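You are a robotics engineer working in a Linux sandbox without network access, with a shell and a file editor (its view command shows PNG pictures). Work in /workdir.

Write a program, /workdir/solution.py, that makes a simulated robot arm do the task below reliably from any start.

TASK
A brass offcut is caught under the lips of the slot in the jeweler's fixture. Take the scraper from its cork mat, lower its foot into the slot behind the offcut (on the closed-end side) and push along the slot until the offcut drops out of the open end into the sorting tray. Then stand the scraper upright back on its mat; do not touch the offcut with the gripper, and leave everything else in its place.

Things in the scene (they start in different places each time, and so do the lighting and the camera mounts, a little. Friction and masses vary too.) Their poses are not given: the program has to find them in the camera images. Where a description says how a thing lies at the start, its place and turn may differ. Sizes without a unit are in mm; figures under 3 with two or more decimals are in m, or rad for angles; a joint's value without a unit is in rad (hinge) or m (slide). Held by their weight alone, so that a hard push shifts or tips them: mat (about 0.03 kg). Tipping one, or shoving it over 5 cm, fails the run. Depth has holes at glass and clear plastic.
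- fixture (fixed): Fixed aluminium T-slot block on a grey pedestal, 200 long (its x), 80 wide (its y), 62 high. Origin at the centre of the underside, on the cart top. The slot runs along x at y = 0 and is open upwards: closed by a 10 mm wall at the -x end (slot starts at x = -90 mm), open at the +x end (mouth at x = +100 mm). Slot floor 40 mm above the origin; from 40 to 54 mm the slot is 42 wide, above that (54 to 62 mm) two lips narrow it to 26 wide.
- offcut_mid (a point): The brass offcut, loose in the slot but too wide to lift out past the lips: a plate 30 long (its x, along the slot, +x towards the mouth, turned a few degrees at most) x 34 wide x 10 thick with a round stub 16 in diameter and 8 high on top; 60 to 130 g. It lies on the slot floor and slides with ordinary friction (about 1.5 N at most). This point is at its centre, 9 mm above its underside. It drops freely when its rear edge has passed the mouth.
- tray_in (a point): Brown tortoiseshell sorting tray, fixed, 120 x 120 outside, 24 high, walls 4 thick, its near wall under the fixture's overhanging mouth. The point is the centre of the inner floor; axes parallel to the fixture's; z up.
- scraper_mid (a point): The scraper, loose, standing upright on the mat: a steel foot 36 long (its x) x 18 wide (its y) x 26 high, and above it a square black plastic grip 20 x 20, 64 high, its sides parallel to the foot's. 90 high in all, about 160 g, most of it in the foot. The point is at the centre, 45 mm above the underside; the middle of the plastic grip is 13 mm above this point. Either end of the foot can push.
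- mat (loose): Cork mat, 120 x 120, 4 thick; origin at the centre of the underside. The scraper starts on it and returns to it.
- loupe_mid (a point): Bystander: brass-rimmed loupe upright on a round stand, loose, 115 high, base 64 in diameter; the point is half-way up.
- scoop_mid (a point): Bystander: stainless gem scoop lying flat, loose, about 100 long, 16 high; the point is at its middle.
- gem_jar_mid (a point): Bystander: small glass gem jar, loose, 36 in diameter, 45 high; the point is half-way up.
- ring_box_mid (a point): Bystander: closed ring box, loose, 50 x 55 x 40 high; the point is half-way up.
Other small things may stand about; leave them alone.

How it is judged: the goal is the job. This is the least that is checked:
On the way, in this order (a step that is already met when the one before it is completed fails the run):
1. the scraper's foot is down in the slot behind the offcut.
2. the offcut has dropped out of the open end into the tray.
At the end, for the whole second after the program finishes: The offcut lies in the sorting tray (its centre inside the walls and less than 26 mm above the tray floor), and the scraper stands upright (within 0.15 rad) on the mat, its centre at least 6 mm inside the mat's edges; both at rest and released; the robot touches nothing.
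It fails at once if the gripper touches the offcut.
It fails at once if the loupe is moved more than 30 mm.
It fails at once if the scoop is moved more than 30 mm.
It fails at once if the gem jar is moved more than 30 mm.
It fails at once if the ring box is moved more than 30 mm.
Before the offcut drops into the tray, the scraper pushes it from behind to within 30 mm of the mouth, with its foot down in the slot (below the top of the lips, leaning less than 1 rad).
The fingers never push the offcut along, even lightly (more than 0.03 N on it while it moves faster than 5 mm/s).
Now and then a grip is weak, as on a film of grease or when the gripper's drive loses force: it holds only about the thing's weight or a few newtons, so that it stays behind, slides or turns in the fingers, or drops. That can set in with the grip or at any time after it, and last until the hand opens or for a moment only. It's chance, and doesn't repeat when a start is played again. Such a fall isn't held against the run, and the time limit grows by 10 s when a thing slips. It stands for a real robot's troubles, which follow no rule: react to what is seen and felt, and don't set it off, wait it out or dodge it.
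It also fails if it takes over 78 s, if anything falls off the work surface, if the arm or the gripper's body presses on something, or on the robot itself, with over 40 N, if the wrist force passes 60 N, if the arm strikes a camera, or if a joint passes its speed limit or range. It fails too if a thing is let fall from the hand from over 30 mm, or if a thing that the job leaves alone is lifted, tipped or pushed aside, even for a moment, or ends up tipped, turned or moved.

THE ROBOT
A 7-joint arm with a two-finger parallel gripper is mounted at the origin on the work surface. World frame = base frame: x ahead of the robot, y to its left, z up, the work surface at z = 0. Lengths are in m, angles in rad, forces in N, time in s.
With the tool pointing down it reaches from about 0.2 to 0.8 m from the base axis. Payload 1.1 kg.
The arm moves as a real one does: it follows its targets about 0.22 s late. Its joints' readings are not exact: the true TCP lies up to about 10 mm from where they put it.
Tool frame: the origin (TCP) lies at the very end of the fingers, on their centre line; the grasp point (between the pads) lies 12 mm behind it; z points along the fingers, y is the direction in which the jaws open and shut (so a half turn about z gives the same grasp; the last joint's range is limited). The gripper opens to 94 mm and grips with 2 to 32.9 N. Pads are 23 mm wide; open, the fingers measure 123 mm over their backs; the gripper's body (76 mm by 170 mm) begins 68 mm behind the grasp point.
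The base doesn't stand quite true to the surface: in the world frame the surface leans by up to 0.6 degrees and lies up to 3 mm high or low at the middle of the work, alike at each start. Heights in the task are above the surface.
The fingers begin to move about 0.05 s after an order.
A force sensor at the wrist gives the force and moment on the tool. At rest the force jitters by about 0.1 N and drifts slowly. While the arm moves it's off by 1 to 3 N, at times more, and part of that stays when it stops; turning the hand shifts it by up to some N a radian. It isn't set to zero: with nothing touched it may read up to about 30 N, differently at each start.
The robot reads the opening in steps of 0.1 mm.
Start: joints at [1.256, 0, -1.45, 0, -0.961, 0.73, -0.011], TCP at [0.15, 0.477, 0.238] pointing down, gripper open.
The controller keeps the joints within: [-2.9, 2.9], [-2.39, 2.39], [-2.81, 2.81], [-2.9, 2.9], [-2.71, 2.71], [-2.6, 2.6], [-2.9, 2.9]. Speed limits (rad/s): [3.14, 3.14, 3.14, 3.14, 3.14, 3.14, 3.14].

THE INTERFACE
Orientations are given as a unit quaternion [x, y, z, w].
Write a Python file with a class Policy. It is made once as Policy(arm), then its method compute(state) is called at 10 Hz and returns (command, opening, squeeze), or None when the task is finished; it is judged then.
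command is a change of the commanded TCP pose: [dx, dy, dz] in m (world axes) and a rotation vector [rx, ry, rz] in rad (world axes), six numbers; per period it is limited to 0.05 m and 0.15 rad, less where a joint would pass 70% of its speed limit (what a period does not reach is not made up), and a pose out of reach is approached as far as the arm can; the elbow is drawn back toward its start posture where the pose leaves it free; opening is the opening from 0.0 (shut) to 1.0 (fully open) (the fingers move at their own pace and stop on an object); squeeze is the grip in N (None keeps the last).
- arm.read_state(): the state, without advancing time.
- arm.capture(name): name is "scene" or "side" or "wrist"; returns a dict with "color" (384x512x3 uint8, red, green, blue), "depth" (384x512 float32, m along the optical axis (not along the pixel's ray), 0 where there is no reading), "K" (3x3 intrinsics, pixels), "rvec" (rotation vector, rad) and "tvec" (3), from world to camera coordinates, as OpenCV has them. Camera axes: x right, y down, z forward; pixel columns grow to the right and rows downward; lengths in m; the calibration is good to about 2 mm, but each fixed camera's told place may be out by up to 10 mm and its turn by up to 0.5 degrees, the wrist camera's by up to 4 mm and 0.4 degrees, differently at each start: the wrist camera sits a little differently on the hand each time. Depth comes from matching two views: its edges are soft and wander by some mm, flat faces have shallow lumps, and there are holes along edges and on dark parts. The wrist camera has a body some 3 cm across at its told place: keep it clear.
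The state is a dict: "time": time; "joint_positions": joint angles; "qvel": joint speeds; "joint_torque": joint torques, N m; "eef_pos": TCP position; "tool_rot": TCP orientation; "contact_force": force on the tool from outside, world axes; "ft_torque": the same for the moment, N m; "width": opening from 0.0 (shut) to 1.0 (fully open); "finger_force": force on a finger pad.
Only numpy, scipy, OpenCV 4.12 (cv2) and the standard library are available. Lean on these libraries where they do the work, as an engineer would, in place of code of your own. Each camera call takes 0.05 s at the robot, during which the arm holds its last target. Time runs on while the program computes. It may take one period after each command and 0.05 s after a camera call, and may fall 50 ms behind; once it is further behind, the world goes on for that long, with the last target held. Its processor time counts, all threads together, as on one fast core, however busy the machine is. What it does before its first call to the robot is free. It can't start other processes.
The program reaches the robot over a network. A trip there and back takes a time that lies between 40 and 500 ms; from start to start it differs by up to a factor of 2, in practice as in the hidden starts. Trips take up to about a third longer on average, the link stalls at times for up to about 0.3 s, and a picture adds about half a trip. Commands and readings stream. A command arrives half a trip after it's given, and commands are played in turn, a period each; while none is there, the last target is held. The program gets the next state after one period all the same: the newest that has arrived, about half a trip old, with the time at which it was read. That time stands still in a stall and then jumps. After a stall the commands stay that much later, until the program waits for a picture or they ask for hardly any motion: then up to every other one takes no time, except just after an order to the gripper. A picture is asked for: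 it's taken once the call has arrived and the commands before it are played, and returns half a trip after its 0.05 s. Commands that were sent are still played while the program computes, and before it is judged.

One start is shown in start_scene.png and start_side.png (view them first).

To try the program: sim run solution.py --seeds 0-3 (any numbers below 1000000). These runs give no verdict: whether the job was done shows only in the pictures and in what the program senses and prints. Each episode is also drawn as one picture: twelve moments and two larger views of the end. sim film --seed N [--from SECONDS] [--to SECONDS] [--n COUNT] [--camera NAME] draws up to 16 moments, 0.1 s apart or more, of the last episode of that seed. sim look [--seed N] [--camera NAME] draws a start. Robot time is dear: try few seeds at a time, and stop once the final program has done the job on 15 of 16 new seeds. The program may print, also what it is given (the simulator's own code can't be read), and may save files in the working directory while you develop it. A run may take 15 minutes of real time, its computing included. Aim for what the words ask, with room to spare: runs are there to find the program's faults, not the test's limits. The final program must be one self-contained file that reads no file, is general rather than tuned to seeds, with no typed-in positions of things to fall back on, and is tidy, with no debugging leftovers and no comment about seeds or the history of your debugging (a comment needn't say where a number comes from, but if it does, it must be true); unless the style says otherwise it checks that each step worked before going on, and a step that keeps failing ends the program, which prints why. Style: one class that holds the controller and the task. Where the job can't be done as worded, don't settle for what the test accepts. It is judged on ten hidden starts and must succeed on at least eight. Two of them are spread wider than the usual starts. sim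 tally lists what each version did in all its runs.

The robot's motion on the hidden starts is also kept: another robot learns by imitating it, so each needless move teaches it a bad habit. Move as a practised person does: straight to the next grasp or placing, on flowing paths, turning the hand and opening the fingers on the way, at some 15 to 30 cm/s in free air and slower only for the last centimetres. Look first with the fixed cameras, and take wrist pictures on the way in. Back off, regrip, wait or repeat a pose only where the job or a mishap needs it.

View /workdir/start_scene.png

View /workdir/start_side.png

```bash
cd /workdir; ls -la; sim --help; sim run --help; sim look --help; sim film --help; nproc; python3 -V
```

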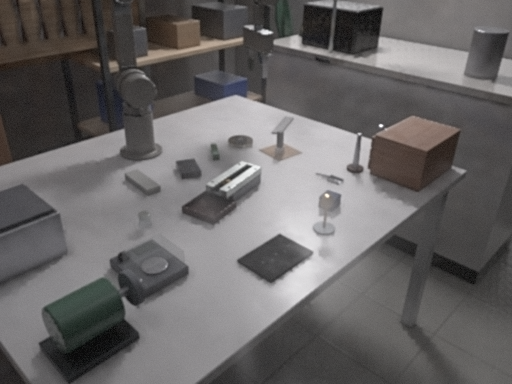

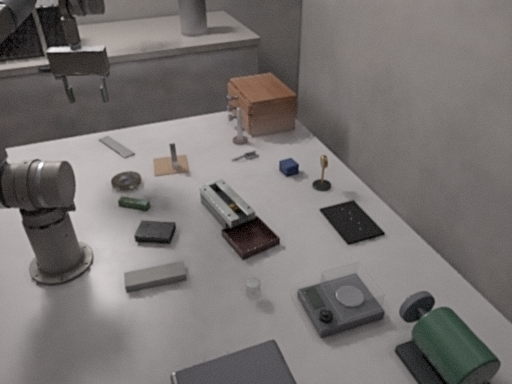

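```text
total 528
drwxr-xr-x  3 agent agent   4096 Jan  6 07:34 .
drwxr-xr-x 23 root  root    4096 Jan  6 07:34 ..
drwxr-xr-x  2 agent agent   4096 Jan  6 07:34 pics
-rw-r--r--  1 agent agent 264520 Jan  1  1970 start_scene.png
-rw-r--r--  1 agent agent 262131 Jan  1  1970 start_side.png
usage: sim [-h] {run,look,film,tally} ...

positional arguments:
  {run,look,film,tally}

options:
  -h, --help            show this help message and exit
usage: sim run [-h] [--seeds SEEDS] [--film] program

positional arguments:
  program

options:
  -h, --help     show this help message and exit
  --seeds SEEDS
  --film
usage: sim look [-h] [--seed SEED] [--camera CAMERA]

options:
  -h, --help       show this help message and exit
  --seed SEED
  --camera CAMERA
usage: sim film [-h] [--seed SEED] [--from START] [--to STOP] [--n N]
                [--camera CAMERA]

options:
  -h, --help       show this help message and exit
  --seed SEED
  --from START
  --to STOP
  --n N
  --camera CAMERA
4
Python 3.13.15
```

```bash
cd /workdir; mkdir -p dev data; cat > dev/grab.py <<'E'
import numpy as np, pickle, time, os, glob
class Policy:
    def __init__(s, arm):
        s.arm=arm
    def compute(s, st):
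        d={'state':st}
        for n in ('scene','side','wrist'):
            d[n]=s.arm.capture(n)
            print(n, s.arm.read_state()['time'])
        k=len(glob.glob('/workdir/data/g*.pkl'))
        pickle.dump(d,open('/workdir/data/g%02d.pkl'%k,'wb'))
        print(k,st)
        for n in ('scene','side','wrist'): print(n,d[n]['K'],d[n]['rvec'],d[n]['tvec'])
        return None
E
time sim run dev/grab.py --seeds 0-0; ls -la data pics; sim tally; time sim look --seed 1; python3 -c "import matplotlib, PIL"
```

```text
seed 0: ran (1.8 s)
  peaks (forces smoothed over 0.04 s; joint_speed as a share of its limit): {'wrist_N': 0.02, 'joint_speed': 0.0}
  printed:
    scene 0.125
    side 0.2667
    wrist 0.4583
    0 {'time': 0.0, 'joint_positions': array([ 1.25649734e+00,  9.70861663e-04, -1.45151340e+00,  1.00777455e-04,
           -9.61324307e-01,  7.29588477e-01, -1.04844467e-02]), 'qvel': array([-1.16929938e-03, -4.47898457e-04, -9.96849830e-04, -2.98093715e-05,
            6.62402300e-04,  1.94354985e-03,  2.39884718e-04]), 'joint_torque': array([-1.43579570e-01, -1.55690418e+01,  1.58125252e+01, -4.71336532e-01,
            1.38535932e+00, -2.06949801e-02,  1.12187749e-02]), 'eef_pos': array([0.14938821, 0.47669484, 0.23768302]), 'tool_rot': array([-5.91966489e-01,  8.05962071e-01, -4.85779599e-04, -7.61888521e-04]), 'contact_force': array([  5.81486042,  11.21718034, -18.79139306]), 'ft_torque': array([ 0.47348811, -0.04572841,  0.11762922]), 'finger_force': 0.0, 'width': 1.0003830602255799}
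    scene [[472.74561309   0.         251.2127926 ]
     [  0.         472.74561309 186.76113951]
     [  0.           0.           1.        ]] [ 1.96523653  0.76880556 -0.4517017 ] [-0.42761039 -0.10204982  1.82083677]
    side [[431.02342345   0.         252.63384295]
     [  0.         431.02342345 194.25755507]
     [  0.           0.           1.        ]] [ 2.15759884 -0.37472856  0.18782125] [-0.50987342  0.1758992   1.13141875]
    wrist [[290.22010115   0.         257.3798133 ]
     [  0.         290.22010115 192.27736369]
     [  0.           0.           1.        ]] [-2.86210501  0.43733236  0.05467425] [0.00297384 0.45160317 0.51766718]
1 run
data:
total 4044
drwxr-xr-x 2 agent agent    4096 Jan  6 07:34 .
drwxr-xr-x 5 agent agent    4096 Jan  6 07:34 ..
-rw-r--r-- 1 agent agent 4130607 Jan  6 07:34 g00.pkl

pics:
total 8
drwxr-xr-x 2 agent agent 4096 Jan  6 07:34 .
drwxr-xr-x 5 agent agent 4096 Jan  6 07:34 ..
version 1, dev/grab.py: 1 runs, on seeds 0; peak wrist force 0 N, highest fall 0 mm, largest shift of a thing to be left alone 0 mm
The program as it stands hasn't run.
picture: /workdir/pics/look_1.png

real	0m4.234s
user	0m0.034s
sys	0m0.012s

real	0m2.261s
user	0m0.032s
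sys	0m0.011s
Traceback (most recent call last):
  File "<string>", line 1, in <module>
    import matplotlib, PIL
ModuleNotFoundError: No module named 'matplotlib'
```

```bash
cd /workdir; sim run dev/grab.py --seeds 1-7 | grep -E "^seed|^    (scene|side|wrist) [0-9]"; cat > dev/u.py <<'E'
import numpy as np, cv2, pickle
from scipy.spatial.transform import Rotation as R
def cloud(c):
    h,w=c['depth'].shape; K=c['K']; u,v=np.meshgrid(np.arange(w),np.arange(h)); z=c['depth']
    P=np.stack([(u-K[0,2])/K[0,0]*z,(v-K[1,2])/K[1,1]*z,z],-1)
    Rm=cv2.Rodrigues(np.asarray(c['rvec'],float))[0]
    return (P-np.asarray(c['tvec']).ravel())@Rm, z>0
def campos(c):
    Rm=cv2.Rodrigues(np.asarray(c['rvec'],float))[0]; return -Rm.T@np.asarray(c['tvec']).ravel(), Rm.T
def load(k): return pickle.load(open('/workdir/data/%s.pkl'%k,'rb'))
def hv(c,lo=-0.01,hi=0.12):
    P,ok=cloud(c); im=cv2.applyColorMap(np.clip((P[...,2]-lo)/(hi-lo)*255,0,255).astype(np.uint8),cv2.COLORMAP_TURBO); im[~ok]=0; return im
E
cd dev; python3 - <<'E'
from u import *
rows=[]
for k in range(8):
    d=load('g%02d'%k)
    rows.append(np.hstack([d[n]['color'][...,::-1] for n in ('scene','side','wrist')]))
    p,Rc=campos(d['wrist']); Rt=R.from_quat(d['state']['tool_rot']).as_matrix()
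    print(campos(d['scene'])[0].round(3),campos(d['side'])[0].round(3),(Rt.T@(p-d['state']['eef_pos'])).round(4), (Rt.T@Rc).round(3).tolist())
cv2.imwrite('../pics/a.png',np.vstack(rows[:4]));cv2.imwrite('../pics/b.png',np.vstack(rows[4:]))
d=load('g00')
cv2.imwrite('../pics/c.png',np.hstack([hv(d[n]) for n in ('scene','side','wrist')]))
E
```

View /workdir/pics/a.png

View /workdir/pics/b.png

View /workdir/pics/c.png

```text
seed 1: ran (1.76 s)
    scene 0.1083
    side 0.2667
    wrist 0.425
seed 2: ran (1.85 s)
    scene 0.1417
    side 0.325
    wrist 0.5083
seed 3: ran (1.78 s)
    scene 0.1167
    side 0.2833
    wrist 0.45
seed 4: ran (1.82 s)
    scene 0.1417
    side 0.3167
    wrist 0.4833
seed 5: ran (1.84 s)
    scene 0.1333
    side 0.3167
    wrist 0.5
seed 6: ran (1.78 s)
    scene 0.125
    side 0.2833
    wrist 0.45
seed 7: ran (1.72 s)
    scene 0.1167
    side 0.25
    wrist 0.4
[ 1.427 -0.916  0.796] [ 0.208 -0.949  0.792] [-0.0653  0.0032 -0.1531] [[-0.001, 0.97, 0.244], [-1.0, -0.001, -0.0], [-0.0, -0.244, 0.97]]
[ 1.431 -0.936  0.754] [ 0.208 -0.935  0.807] [-0.0653  0.0032 -0.1531] [[-0.001, 0.97, 0.244], [-1.0, -0.0, -0.0], [-0.0, -0.244, 0.97]]
[ 1.446 -0.921  0.779] [ 0.188 -0.921  0.795] [-0.0653  0.0032 -0.1531] [[-0.001, 0.97, 0.244], [-1.0, -0.0, -0.0], [-0.0, -0.244, 0.97]]
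[ 1.445 -0.906  0.778] [ 0.206 -0.929  0.83 ] [-0.0653  0.0032 -0.1531] [[-0.001, 0.97, 0.244], [-1.0, -0.0, -0.0], [-0.0, -0.244, 0.97]]
[ 1.443 -0.897  0.782] [ 0.224 -0.963  0.822] [-0.0653  0.0032 -0.1531] [[-0.0, 0.97, 0.244], [-1.0, -0.0, -0.0], [-0.0, -0.244, 0.97]]
[ 1.435 -0.925  0.78 ] [ 0.189 -0.939  0.815] [-0.0653  0.0032 -0.1531] [[-0.0, 0.97, 0.244], [-1.0, -0.0, -0.0], [-0.0, -0.244, 0.97]]
[ 1.42  -0.929  0.754] [ 0.189 -0.951  0.815] [-0.0653  0.0032 -0.1531] [[-0.001, 0.97, 0.244], [-1.0, -0.0, -0.0], [-0.0, -0.244, 0.97]]
[ 1.43  -0.918  0.788] [ 0.207 -0.944  0.809] [-0.0653  0.0032 -0.1531] [[-0.001, 0.97, 0.244], [-1.0, -0.0, -0.0], [-0.0, -0.244, 0.97]]
```

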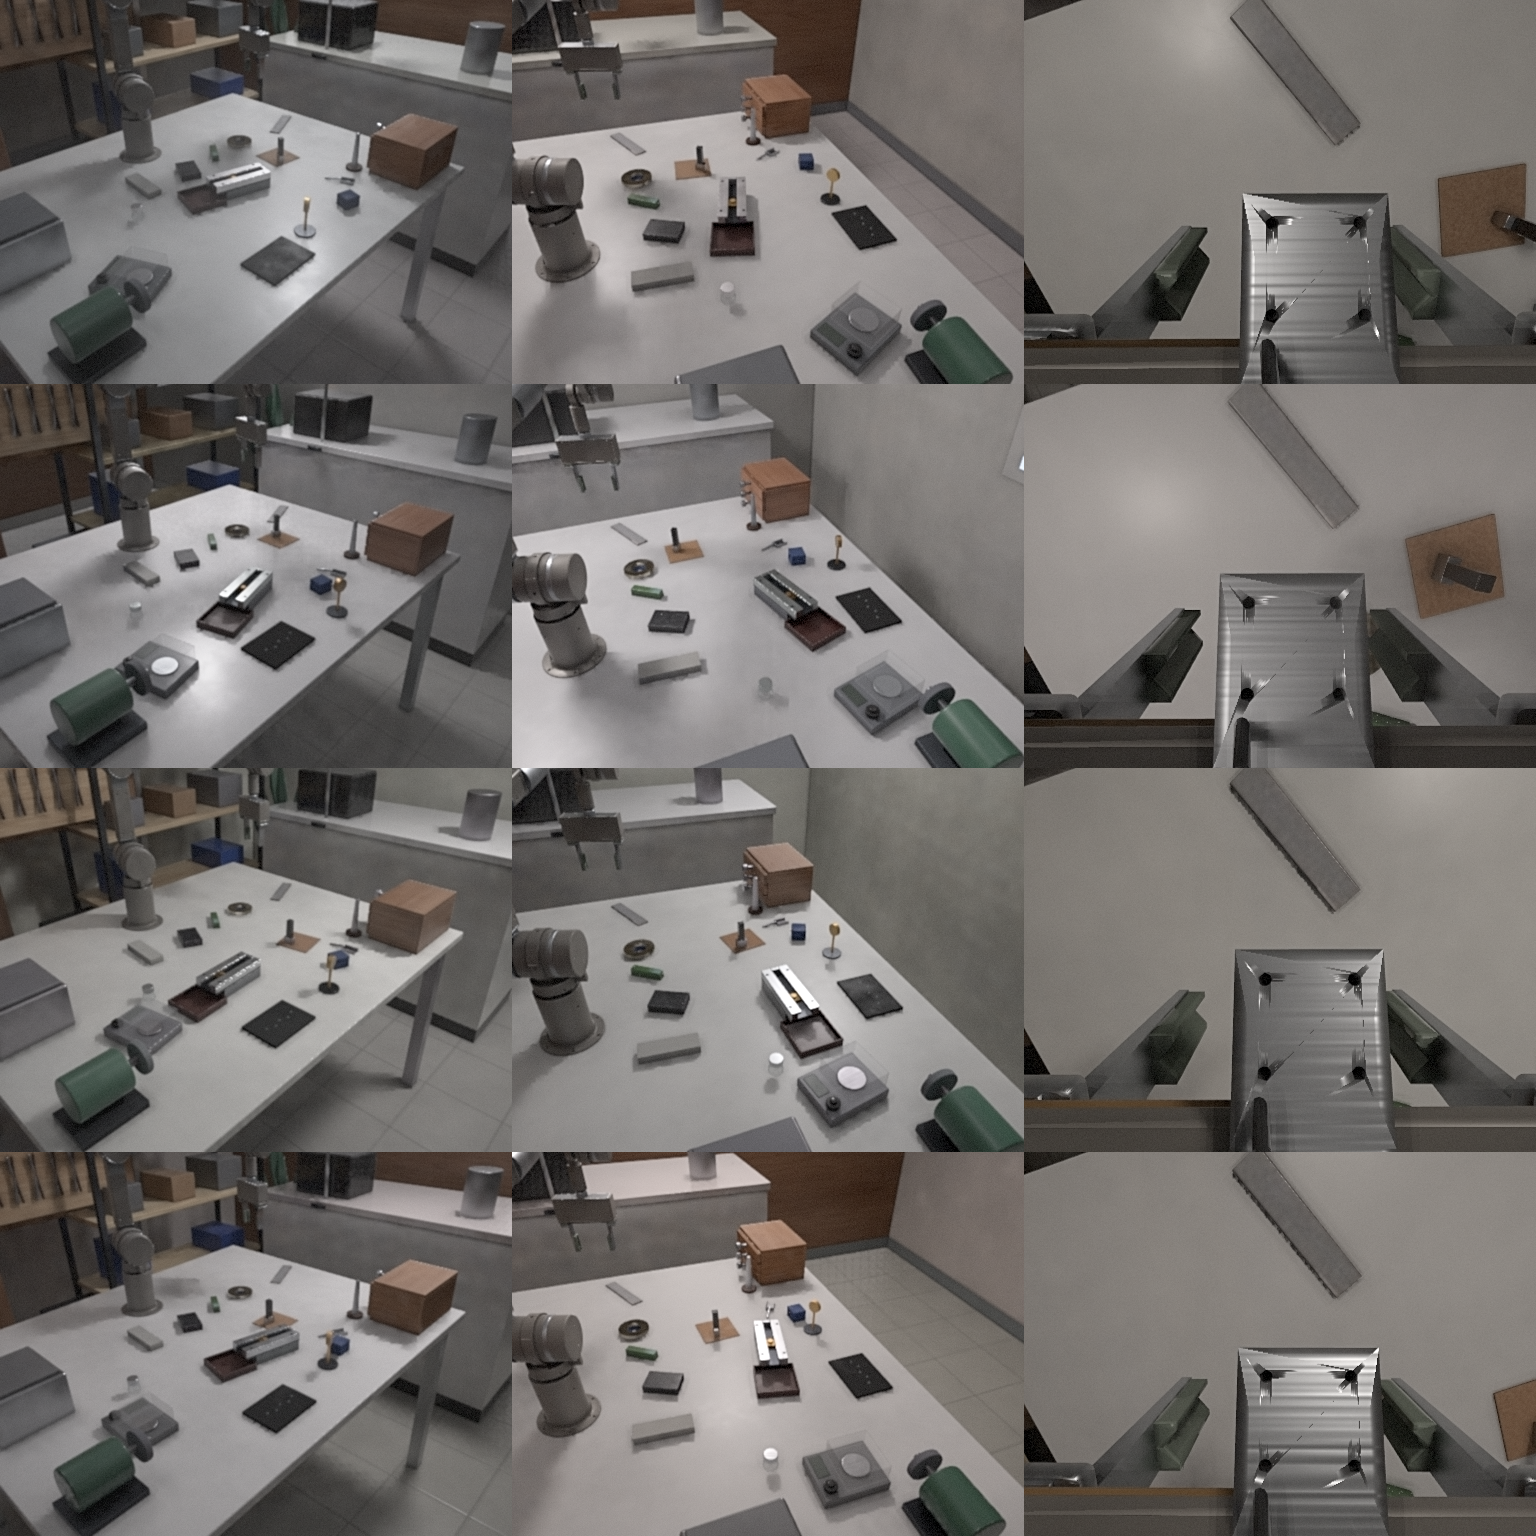

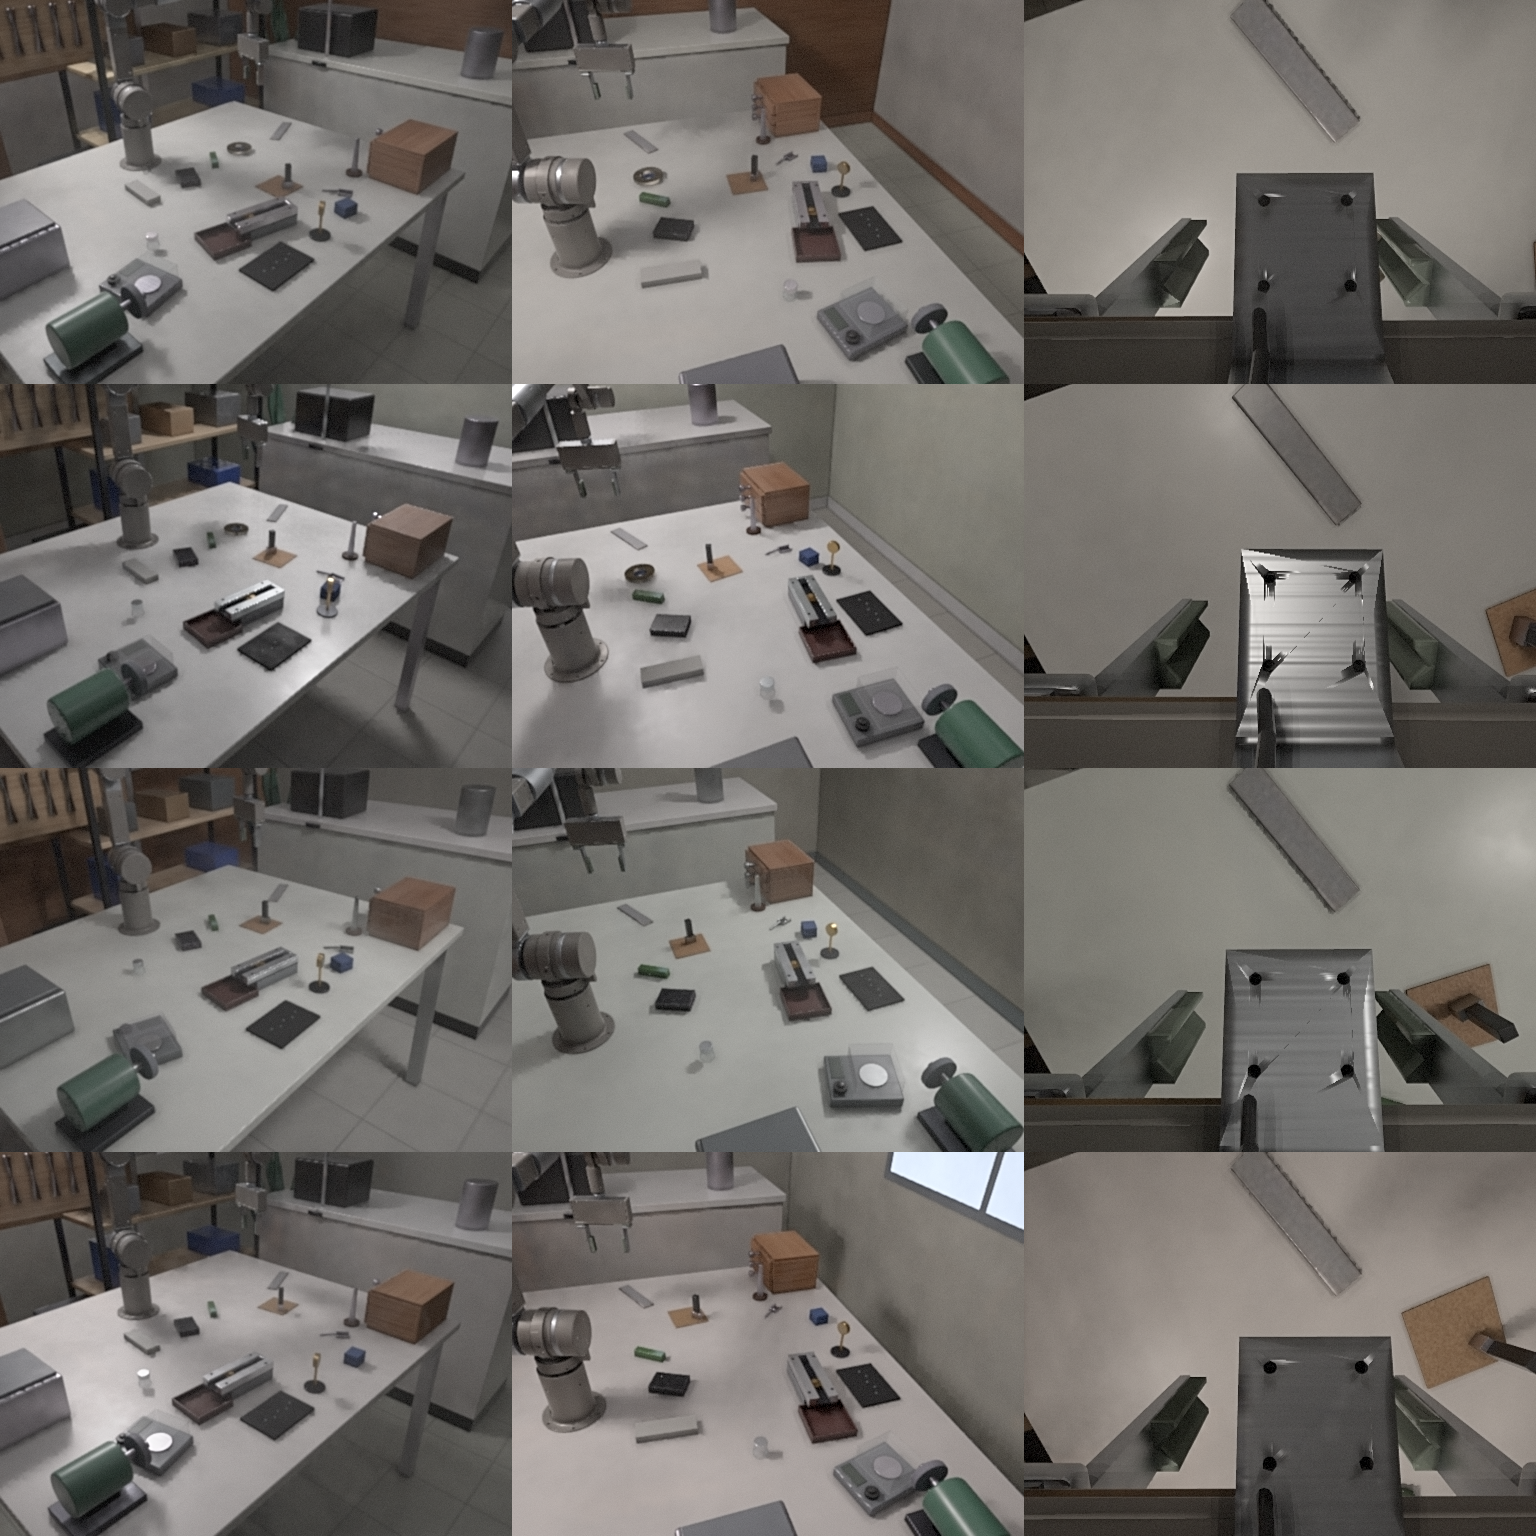

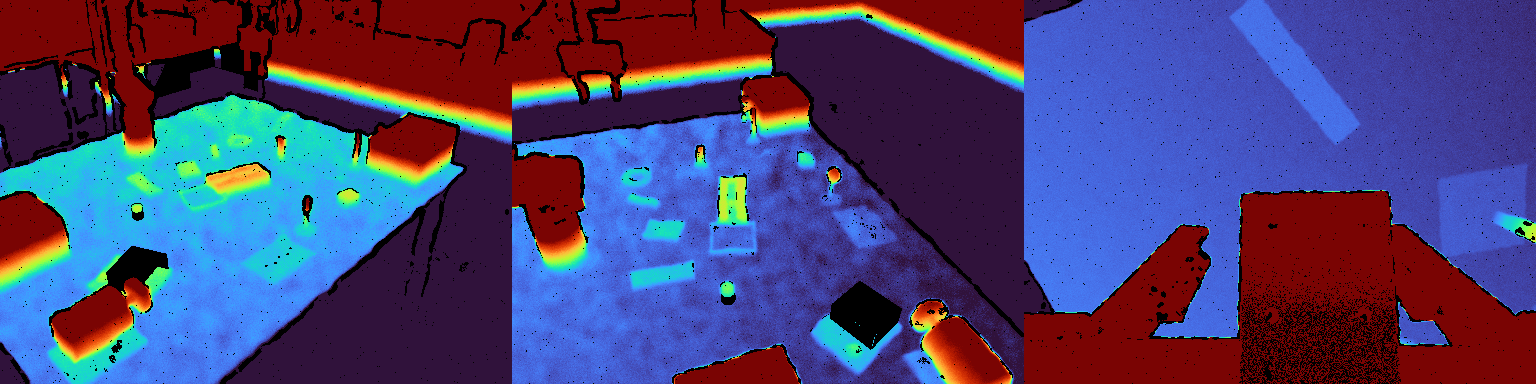

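```bash
cd /workdir/dev; cat >> u.py <<'E'
def level(P,ok):
    m=ok&(P[...,0]>0.15)&(P[...,0]<0.85)&(abs(P[...,1])<0.5)&(abs(P[...,2])<0.06)
    Q=P[m][::5]; A=np.c_[Q[:,:2],np.ones(len(Q))]; co=np.array([0,0,np.median(Q[:,2])])
    for t in (0.02,0.01,0.005,0.004):
        i=abs(Q[:,2]-A@co)<t; co=np.linalg.lstsq(A[i],Q[i,2],rcond=None)[0]
    return co,(Q[:,2]-A@co)[i].std()
E
python3 - <<'E'
from u import *
rows=[]
for k in range(8):
    d=load('g%02d'%k); row=[]
    for n in ('scene','side'):
        P,ok=cloud(d[n]); co,s=level(P,ok); print(k,n,co.round(4),round(co@[.5,0,1],4),s.round(4))
        h=P[...,2]-P[...,:2]@co[:2]-co[2]
        m=ok&(P[...,0]>0.1)&(P[...,0]<0.85)&(P[...,1]<0.55)&(P[...,1]>-0.35)&(h<0.2)
        Q=P[m];hh=h[m];col=d[n]['color'][m];o=np.argsort(hh)
        im=np.zeros((450,375,3),np.uint8);ic=im.copy()
        cm=cv2.applyColorMap(np.clip(hh/0.13*255,0,255).astype(np.uint8)[:,None],cv2.COLORMAP_TURBO)[:,0]
        for i in o:
            p=(int((Q[i,0]-.1)*500),int((.55-Q[i,1])*500))
            cv2.circle(im,p,1,cm[i].tolist(),-1);cv2.circle(ic,p,2 if hh[i]<0.01 else 1,col[i,::-1].tolist(),-1)
        row+=[im,ic]
    rows.append(np.hstack(row))
cv2.imwrite('../pics/a.png',np.vstack(rows[:3]))
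rows=[]
for k in range(4):
    d=load('g%02d'%(k+2)); c=d['wrist'];P,ok=cloud(c)
    T=(P-d['state']['eef_pos'])@R.from_quat(d['state']['tool_rot']).as_matrix()
    f=lambda a,lo,hi: cv2.applyColorMap(np.clip((a-lo)/(hi-lo)*255,0,255).astype(np.uint8),cv2.COLORMAP_TURBO)*ok[...,None].astype(np.uint8)
    rows.append(np.hstack([f(T[...,0],-.03,.03),f(abs(T[...,1]),.04,.07),f(T[...,2],-.08,.01)])[130:])
    print(c['depth'][[200,220,250,300,350],300], T[[200,220,250,300,350],300].round(3).tolist())
cv2.imwrite('../pics/b.png',np.vstack(rows))
E
```

View /workdir/pics/a.png

View /workdir/pics/b.png

```text
0 scene [-0.0146  0.0111  0.0288] 0.0216 0.002
0 side [-0.0147  0.0103  0.0088] 0.0014 0.0019
1 scene [-0.0058  0.0114  0.0005] -0.0024 0.002
1 side [-0.01    0.0039 -0.0012] -0.0062 0.0019
2 scene [-0.0055  0.0026 -0.0031] -0.0059 0.0021
2 side [-0.0063 -0.0025 -0.0048] -0.0079 0.0019
3 scene [-0.0072  0.0141  0.0082] 0.0046 0.002
3 side [-0.0004  0.0087 -0.0002] -0.0004 0.0019
4 scene [-0.0117  0.0062  0.0191] 0.0133 0.002
4 side [-0.0107  0.0095  0.0057] 0.0003 0.0019
5 scene [-0.0111  0.0032  0.0077] 0.0022 0.002
5 side [-0.0047  0.0099  0.0057] 0.0034 0.0019
6 scene [-0.0138  0.0076  0.0138] 0.0069 0.002
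6 side [-0.0066  0.0057  0.0064] 0.0032 0.0019
7 scene [-0.0039  0.0068  0.0076] 0.0057 0.002
7 side [0.0001 0.0044 0.0051] 0.0051 0.0019
[0.05124654 0.05189563 0.05018524 0.         0.05055881] [[-0.051, -0.004, -0.104], [-0.048, -0.004, -0.104], [-0.043, -0.004, -0.107], [-0.065, 0.003, -0.153], [-0.026, -0.004, -0.111]]
[0.05594276 0.05449495 0.05354565 0.05241663 0.0507394 ] [[-0.05, -0.005, -0.099], [-0.047, -0.005, -0.101], [-0.042, -0.005, -0.104], [-0.034, -0.005, -0.107], [-0.026, -0.004, -0.111]]
[0.05516976 0.05641686 0.05356013 0.05231322 0.05195912] [[-0.05, -0.005, -0.1], [-0.046, -0.005, -0.1], [-0.042, -0.005, -0.104], [-0.034, -0.004, -0.107], [-0.025, -0.004, -0.11]]
[0.05447662 0.05330271 0.05240425 0.         0.        ] [[-0.051, -0.005, -0.101], [-0.047, -0.005, -0.103], [-0.042, -0.004, -0.105], [-0.065, 0.003, -0.153], [-0.065, 0.003, -0.153]]
```

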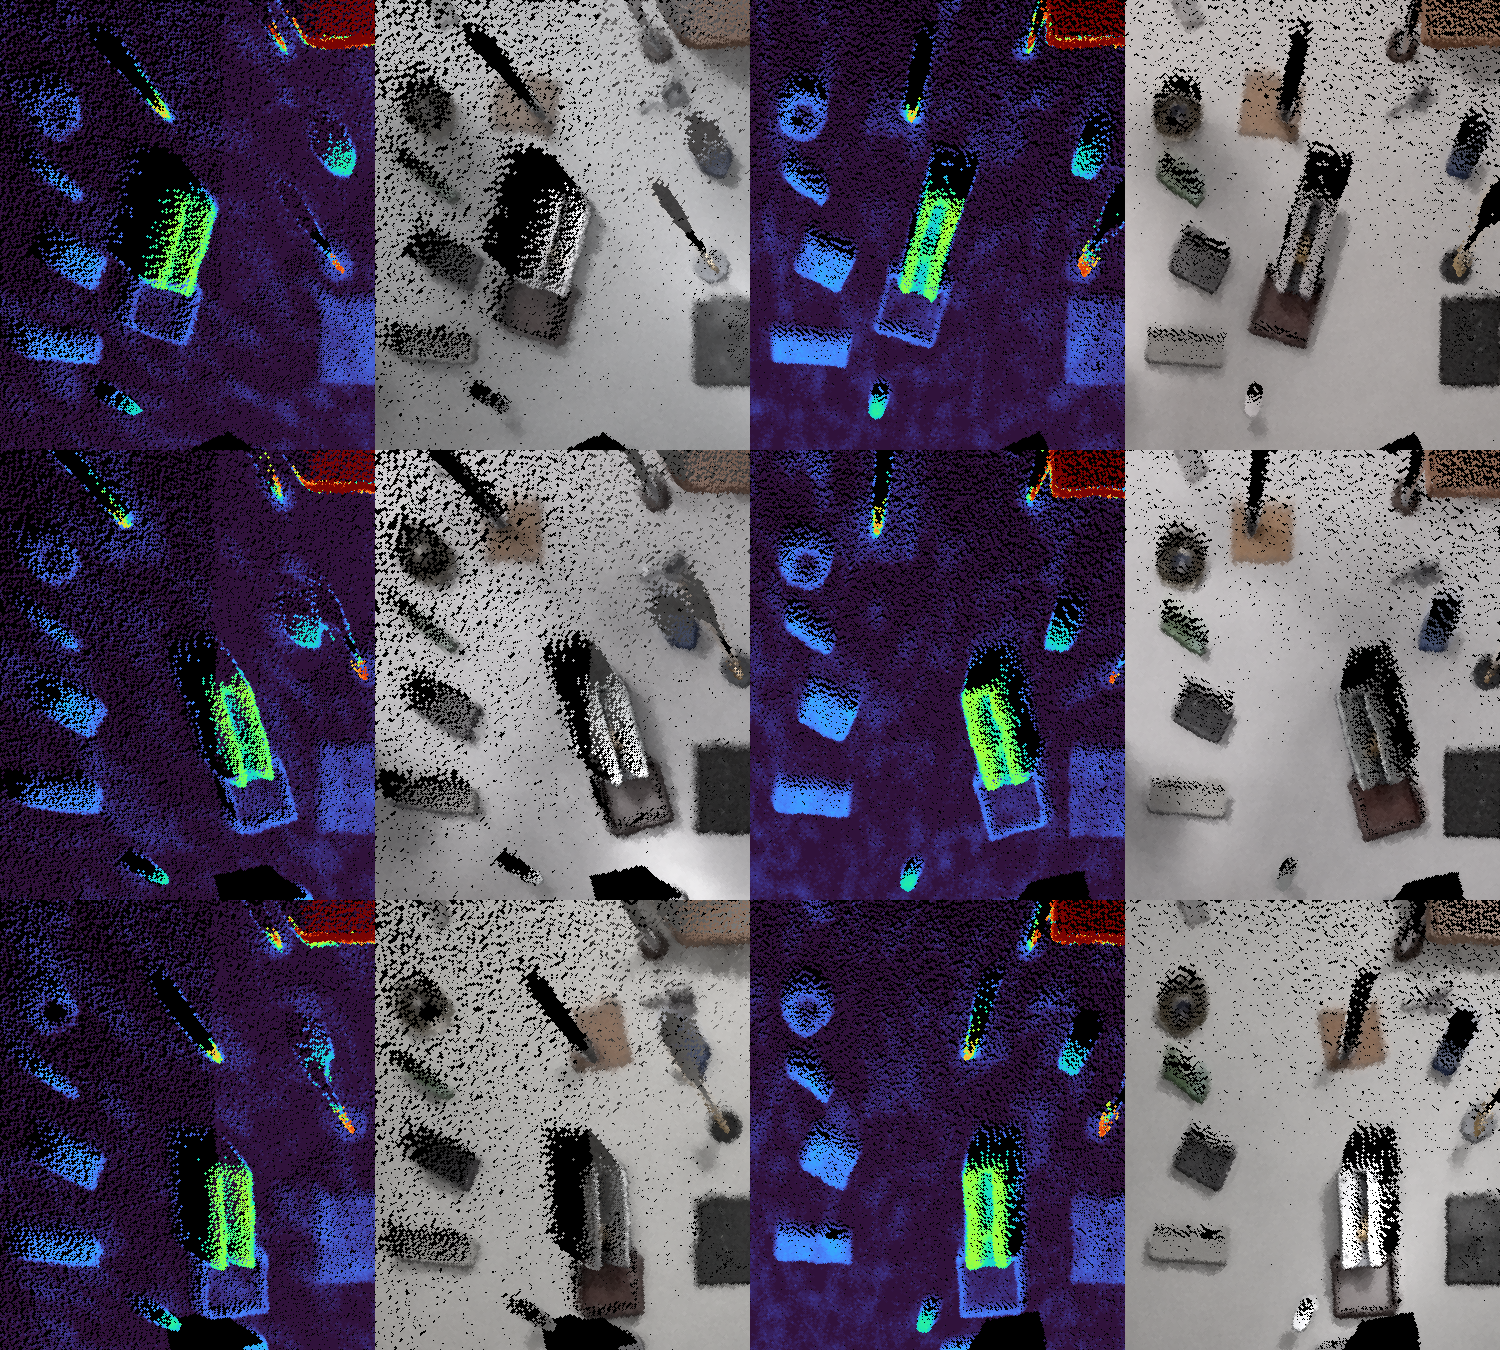

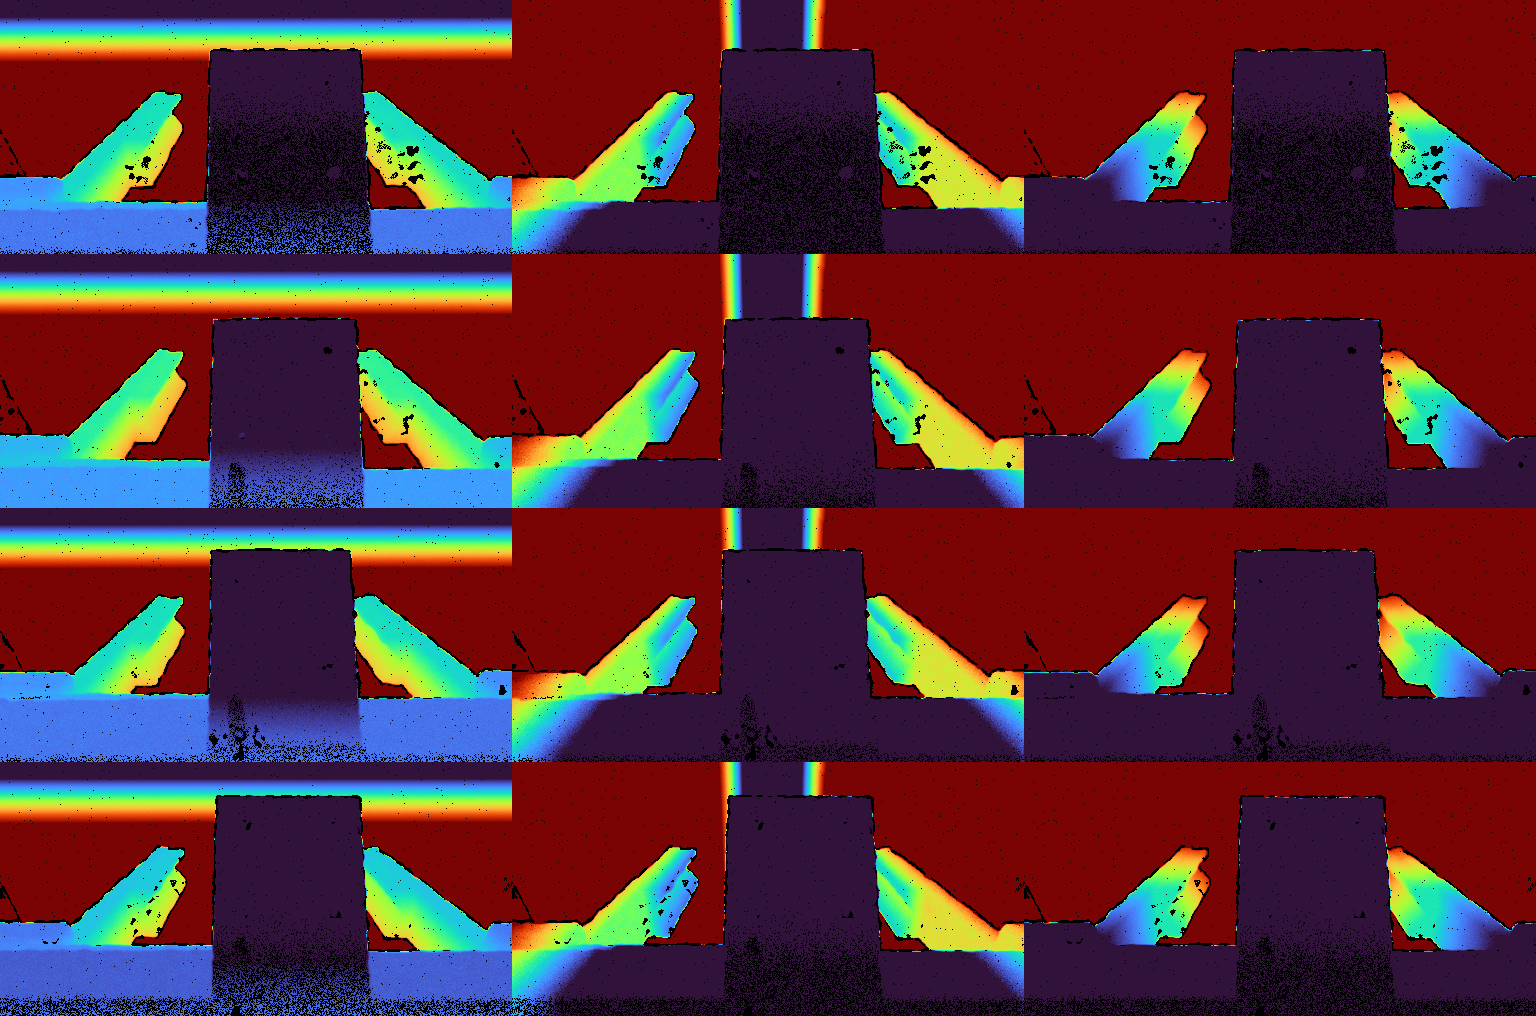

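```bash
cd /workdir/dev; python3 - <<'E'
from u import *
pts={'scene':[(279,155),(278,154),(296,172),(273,167),(281,185),(274,173),(261,155),(279,154)],'side':[(183,167),(173,167),(231,172),(205,177),(236,183),(207,184),(178,177),(176,165)]}
rows=[]
for n in pts:
  row=[];r2=[]
  for k in range(8):
    c=load('g%02d'%k)[n];u,v=pts[n][k];im=c['color'][v-32:v+16,u-24:u+24]
    row.append(cv2.resize(im[...,::-1],None,fx=4.5,fy=4.5,interpolation=cv2.INTER_CUBIC))
    f=im.astype(float);ch=(f[...,0]-f[...,2])/(f.sum(-1)+30)
    r2.append(cv2.resize(cv2.cvtColor(np.clip(ch*1200,0,255).astype(np.uint8),8),None,fx=4.5,fy=4.5,interpolation=0))
  rows+=[np.hstack(row),np.hstack(r2)]
cv2.imwrite('../pics/a.png',np.vstack(rows))
E
```

View /workdir/pics/a.png

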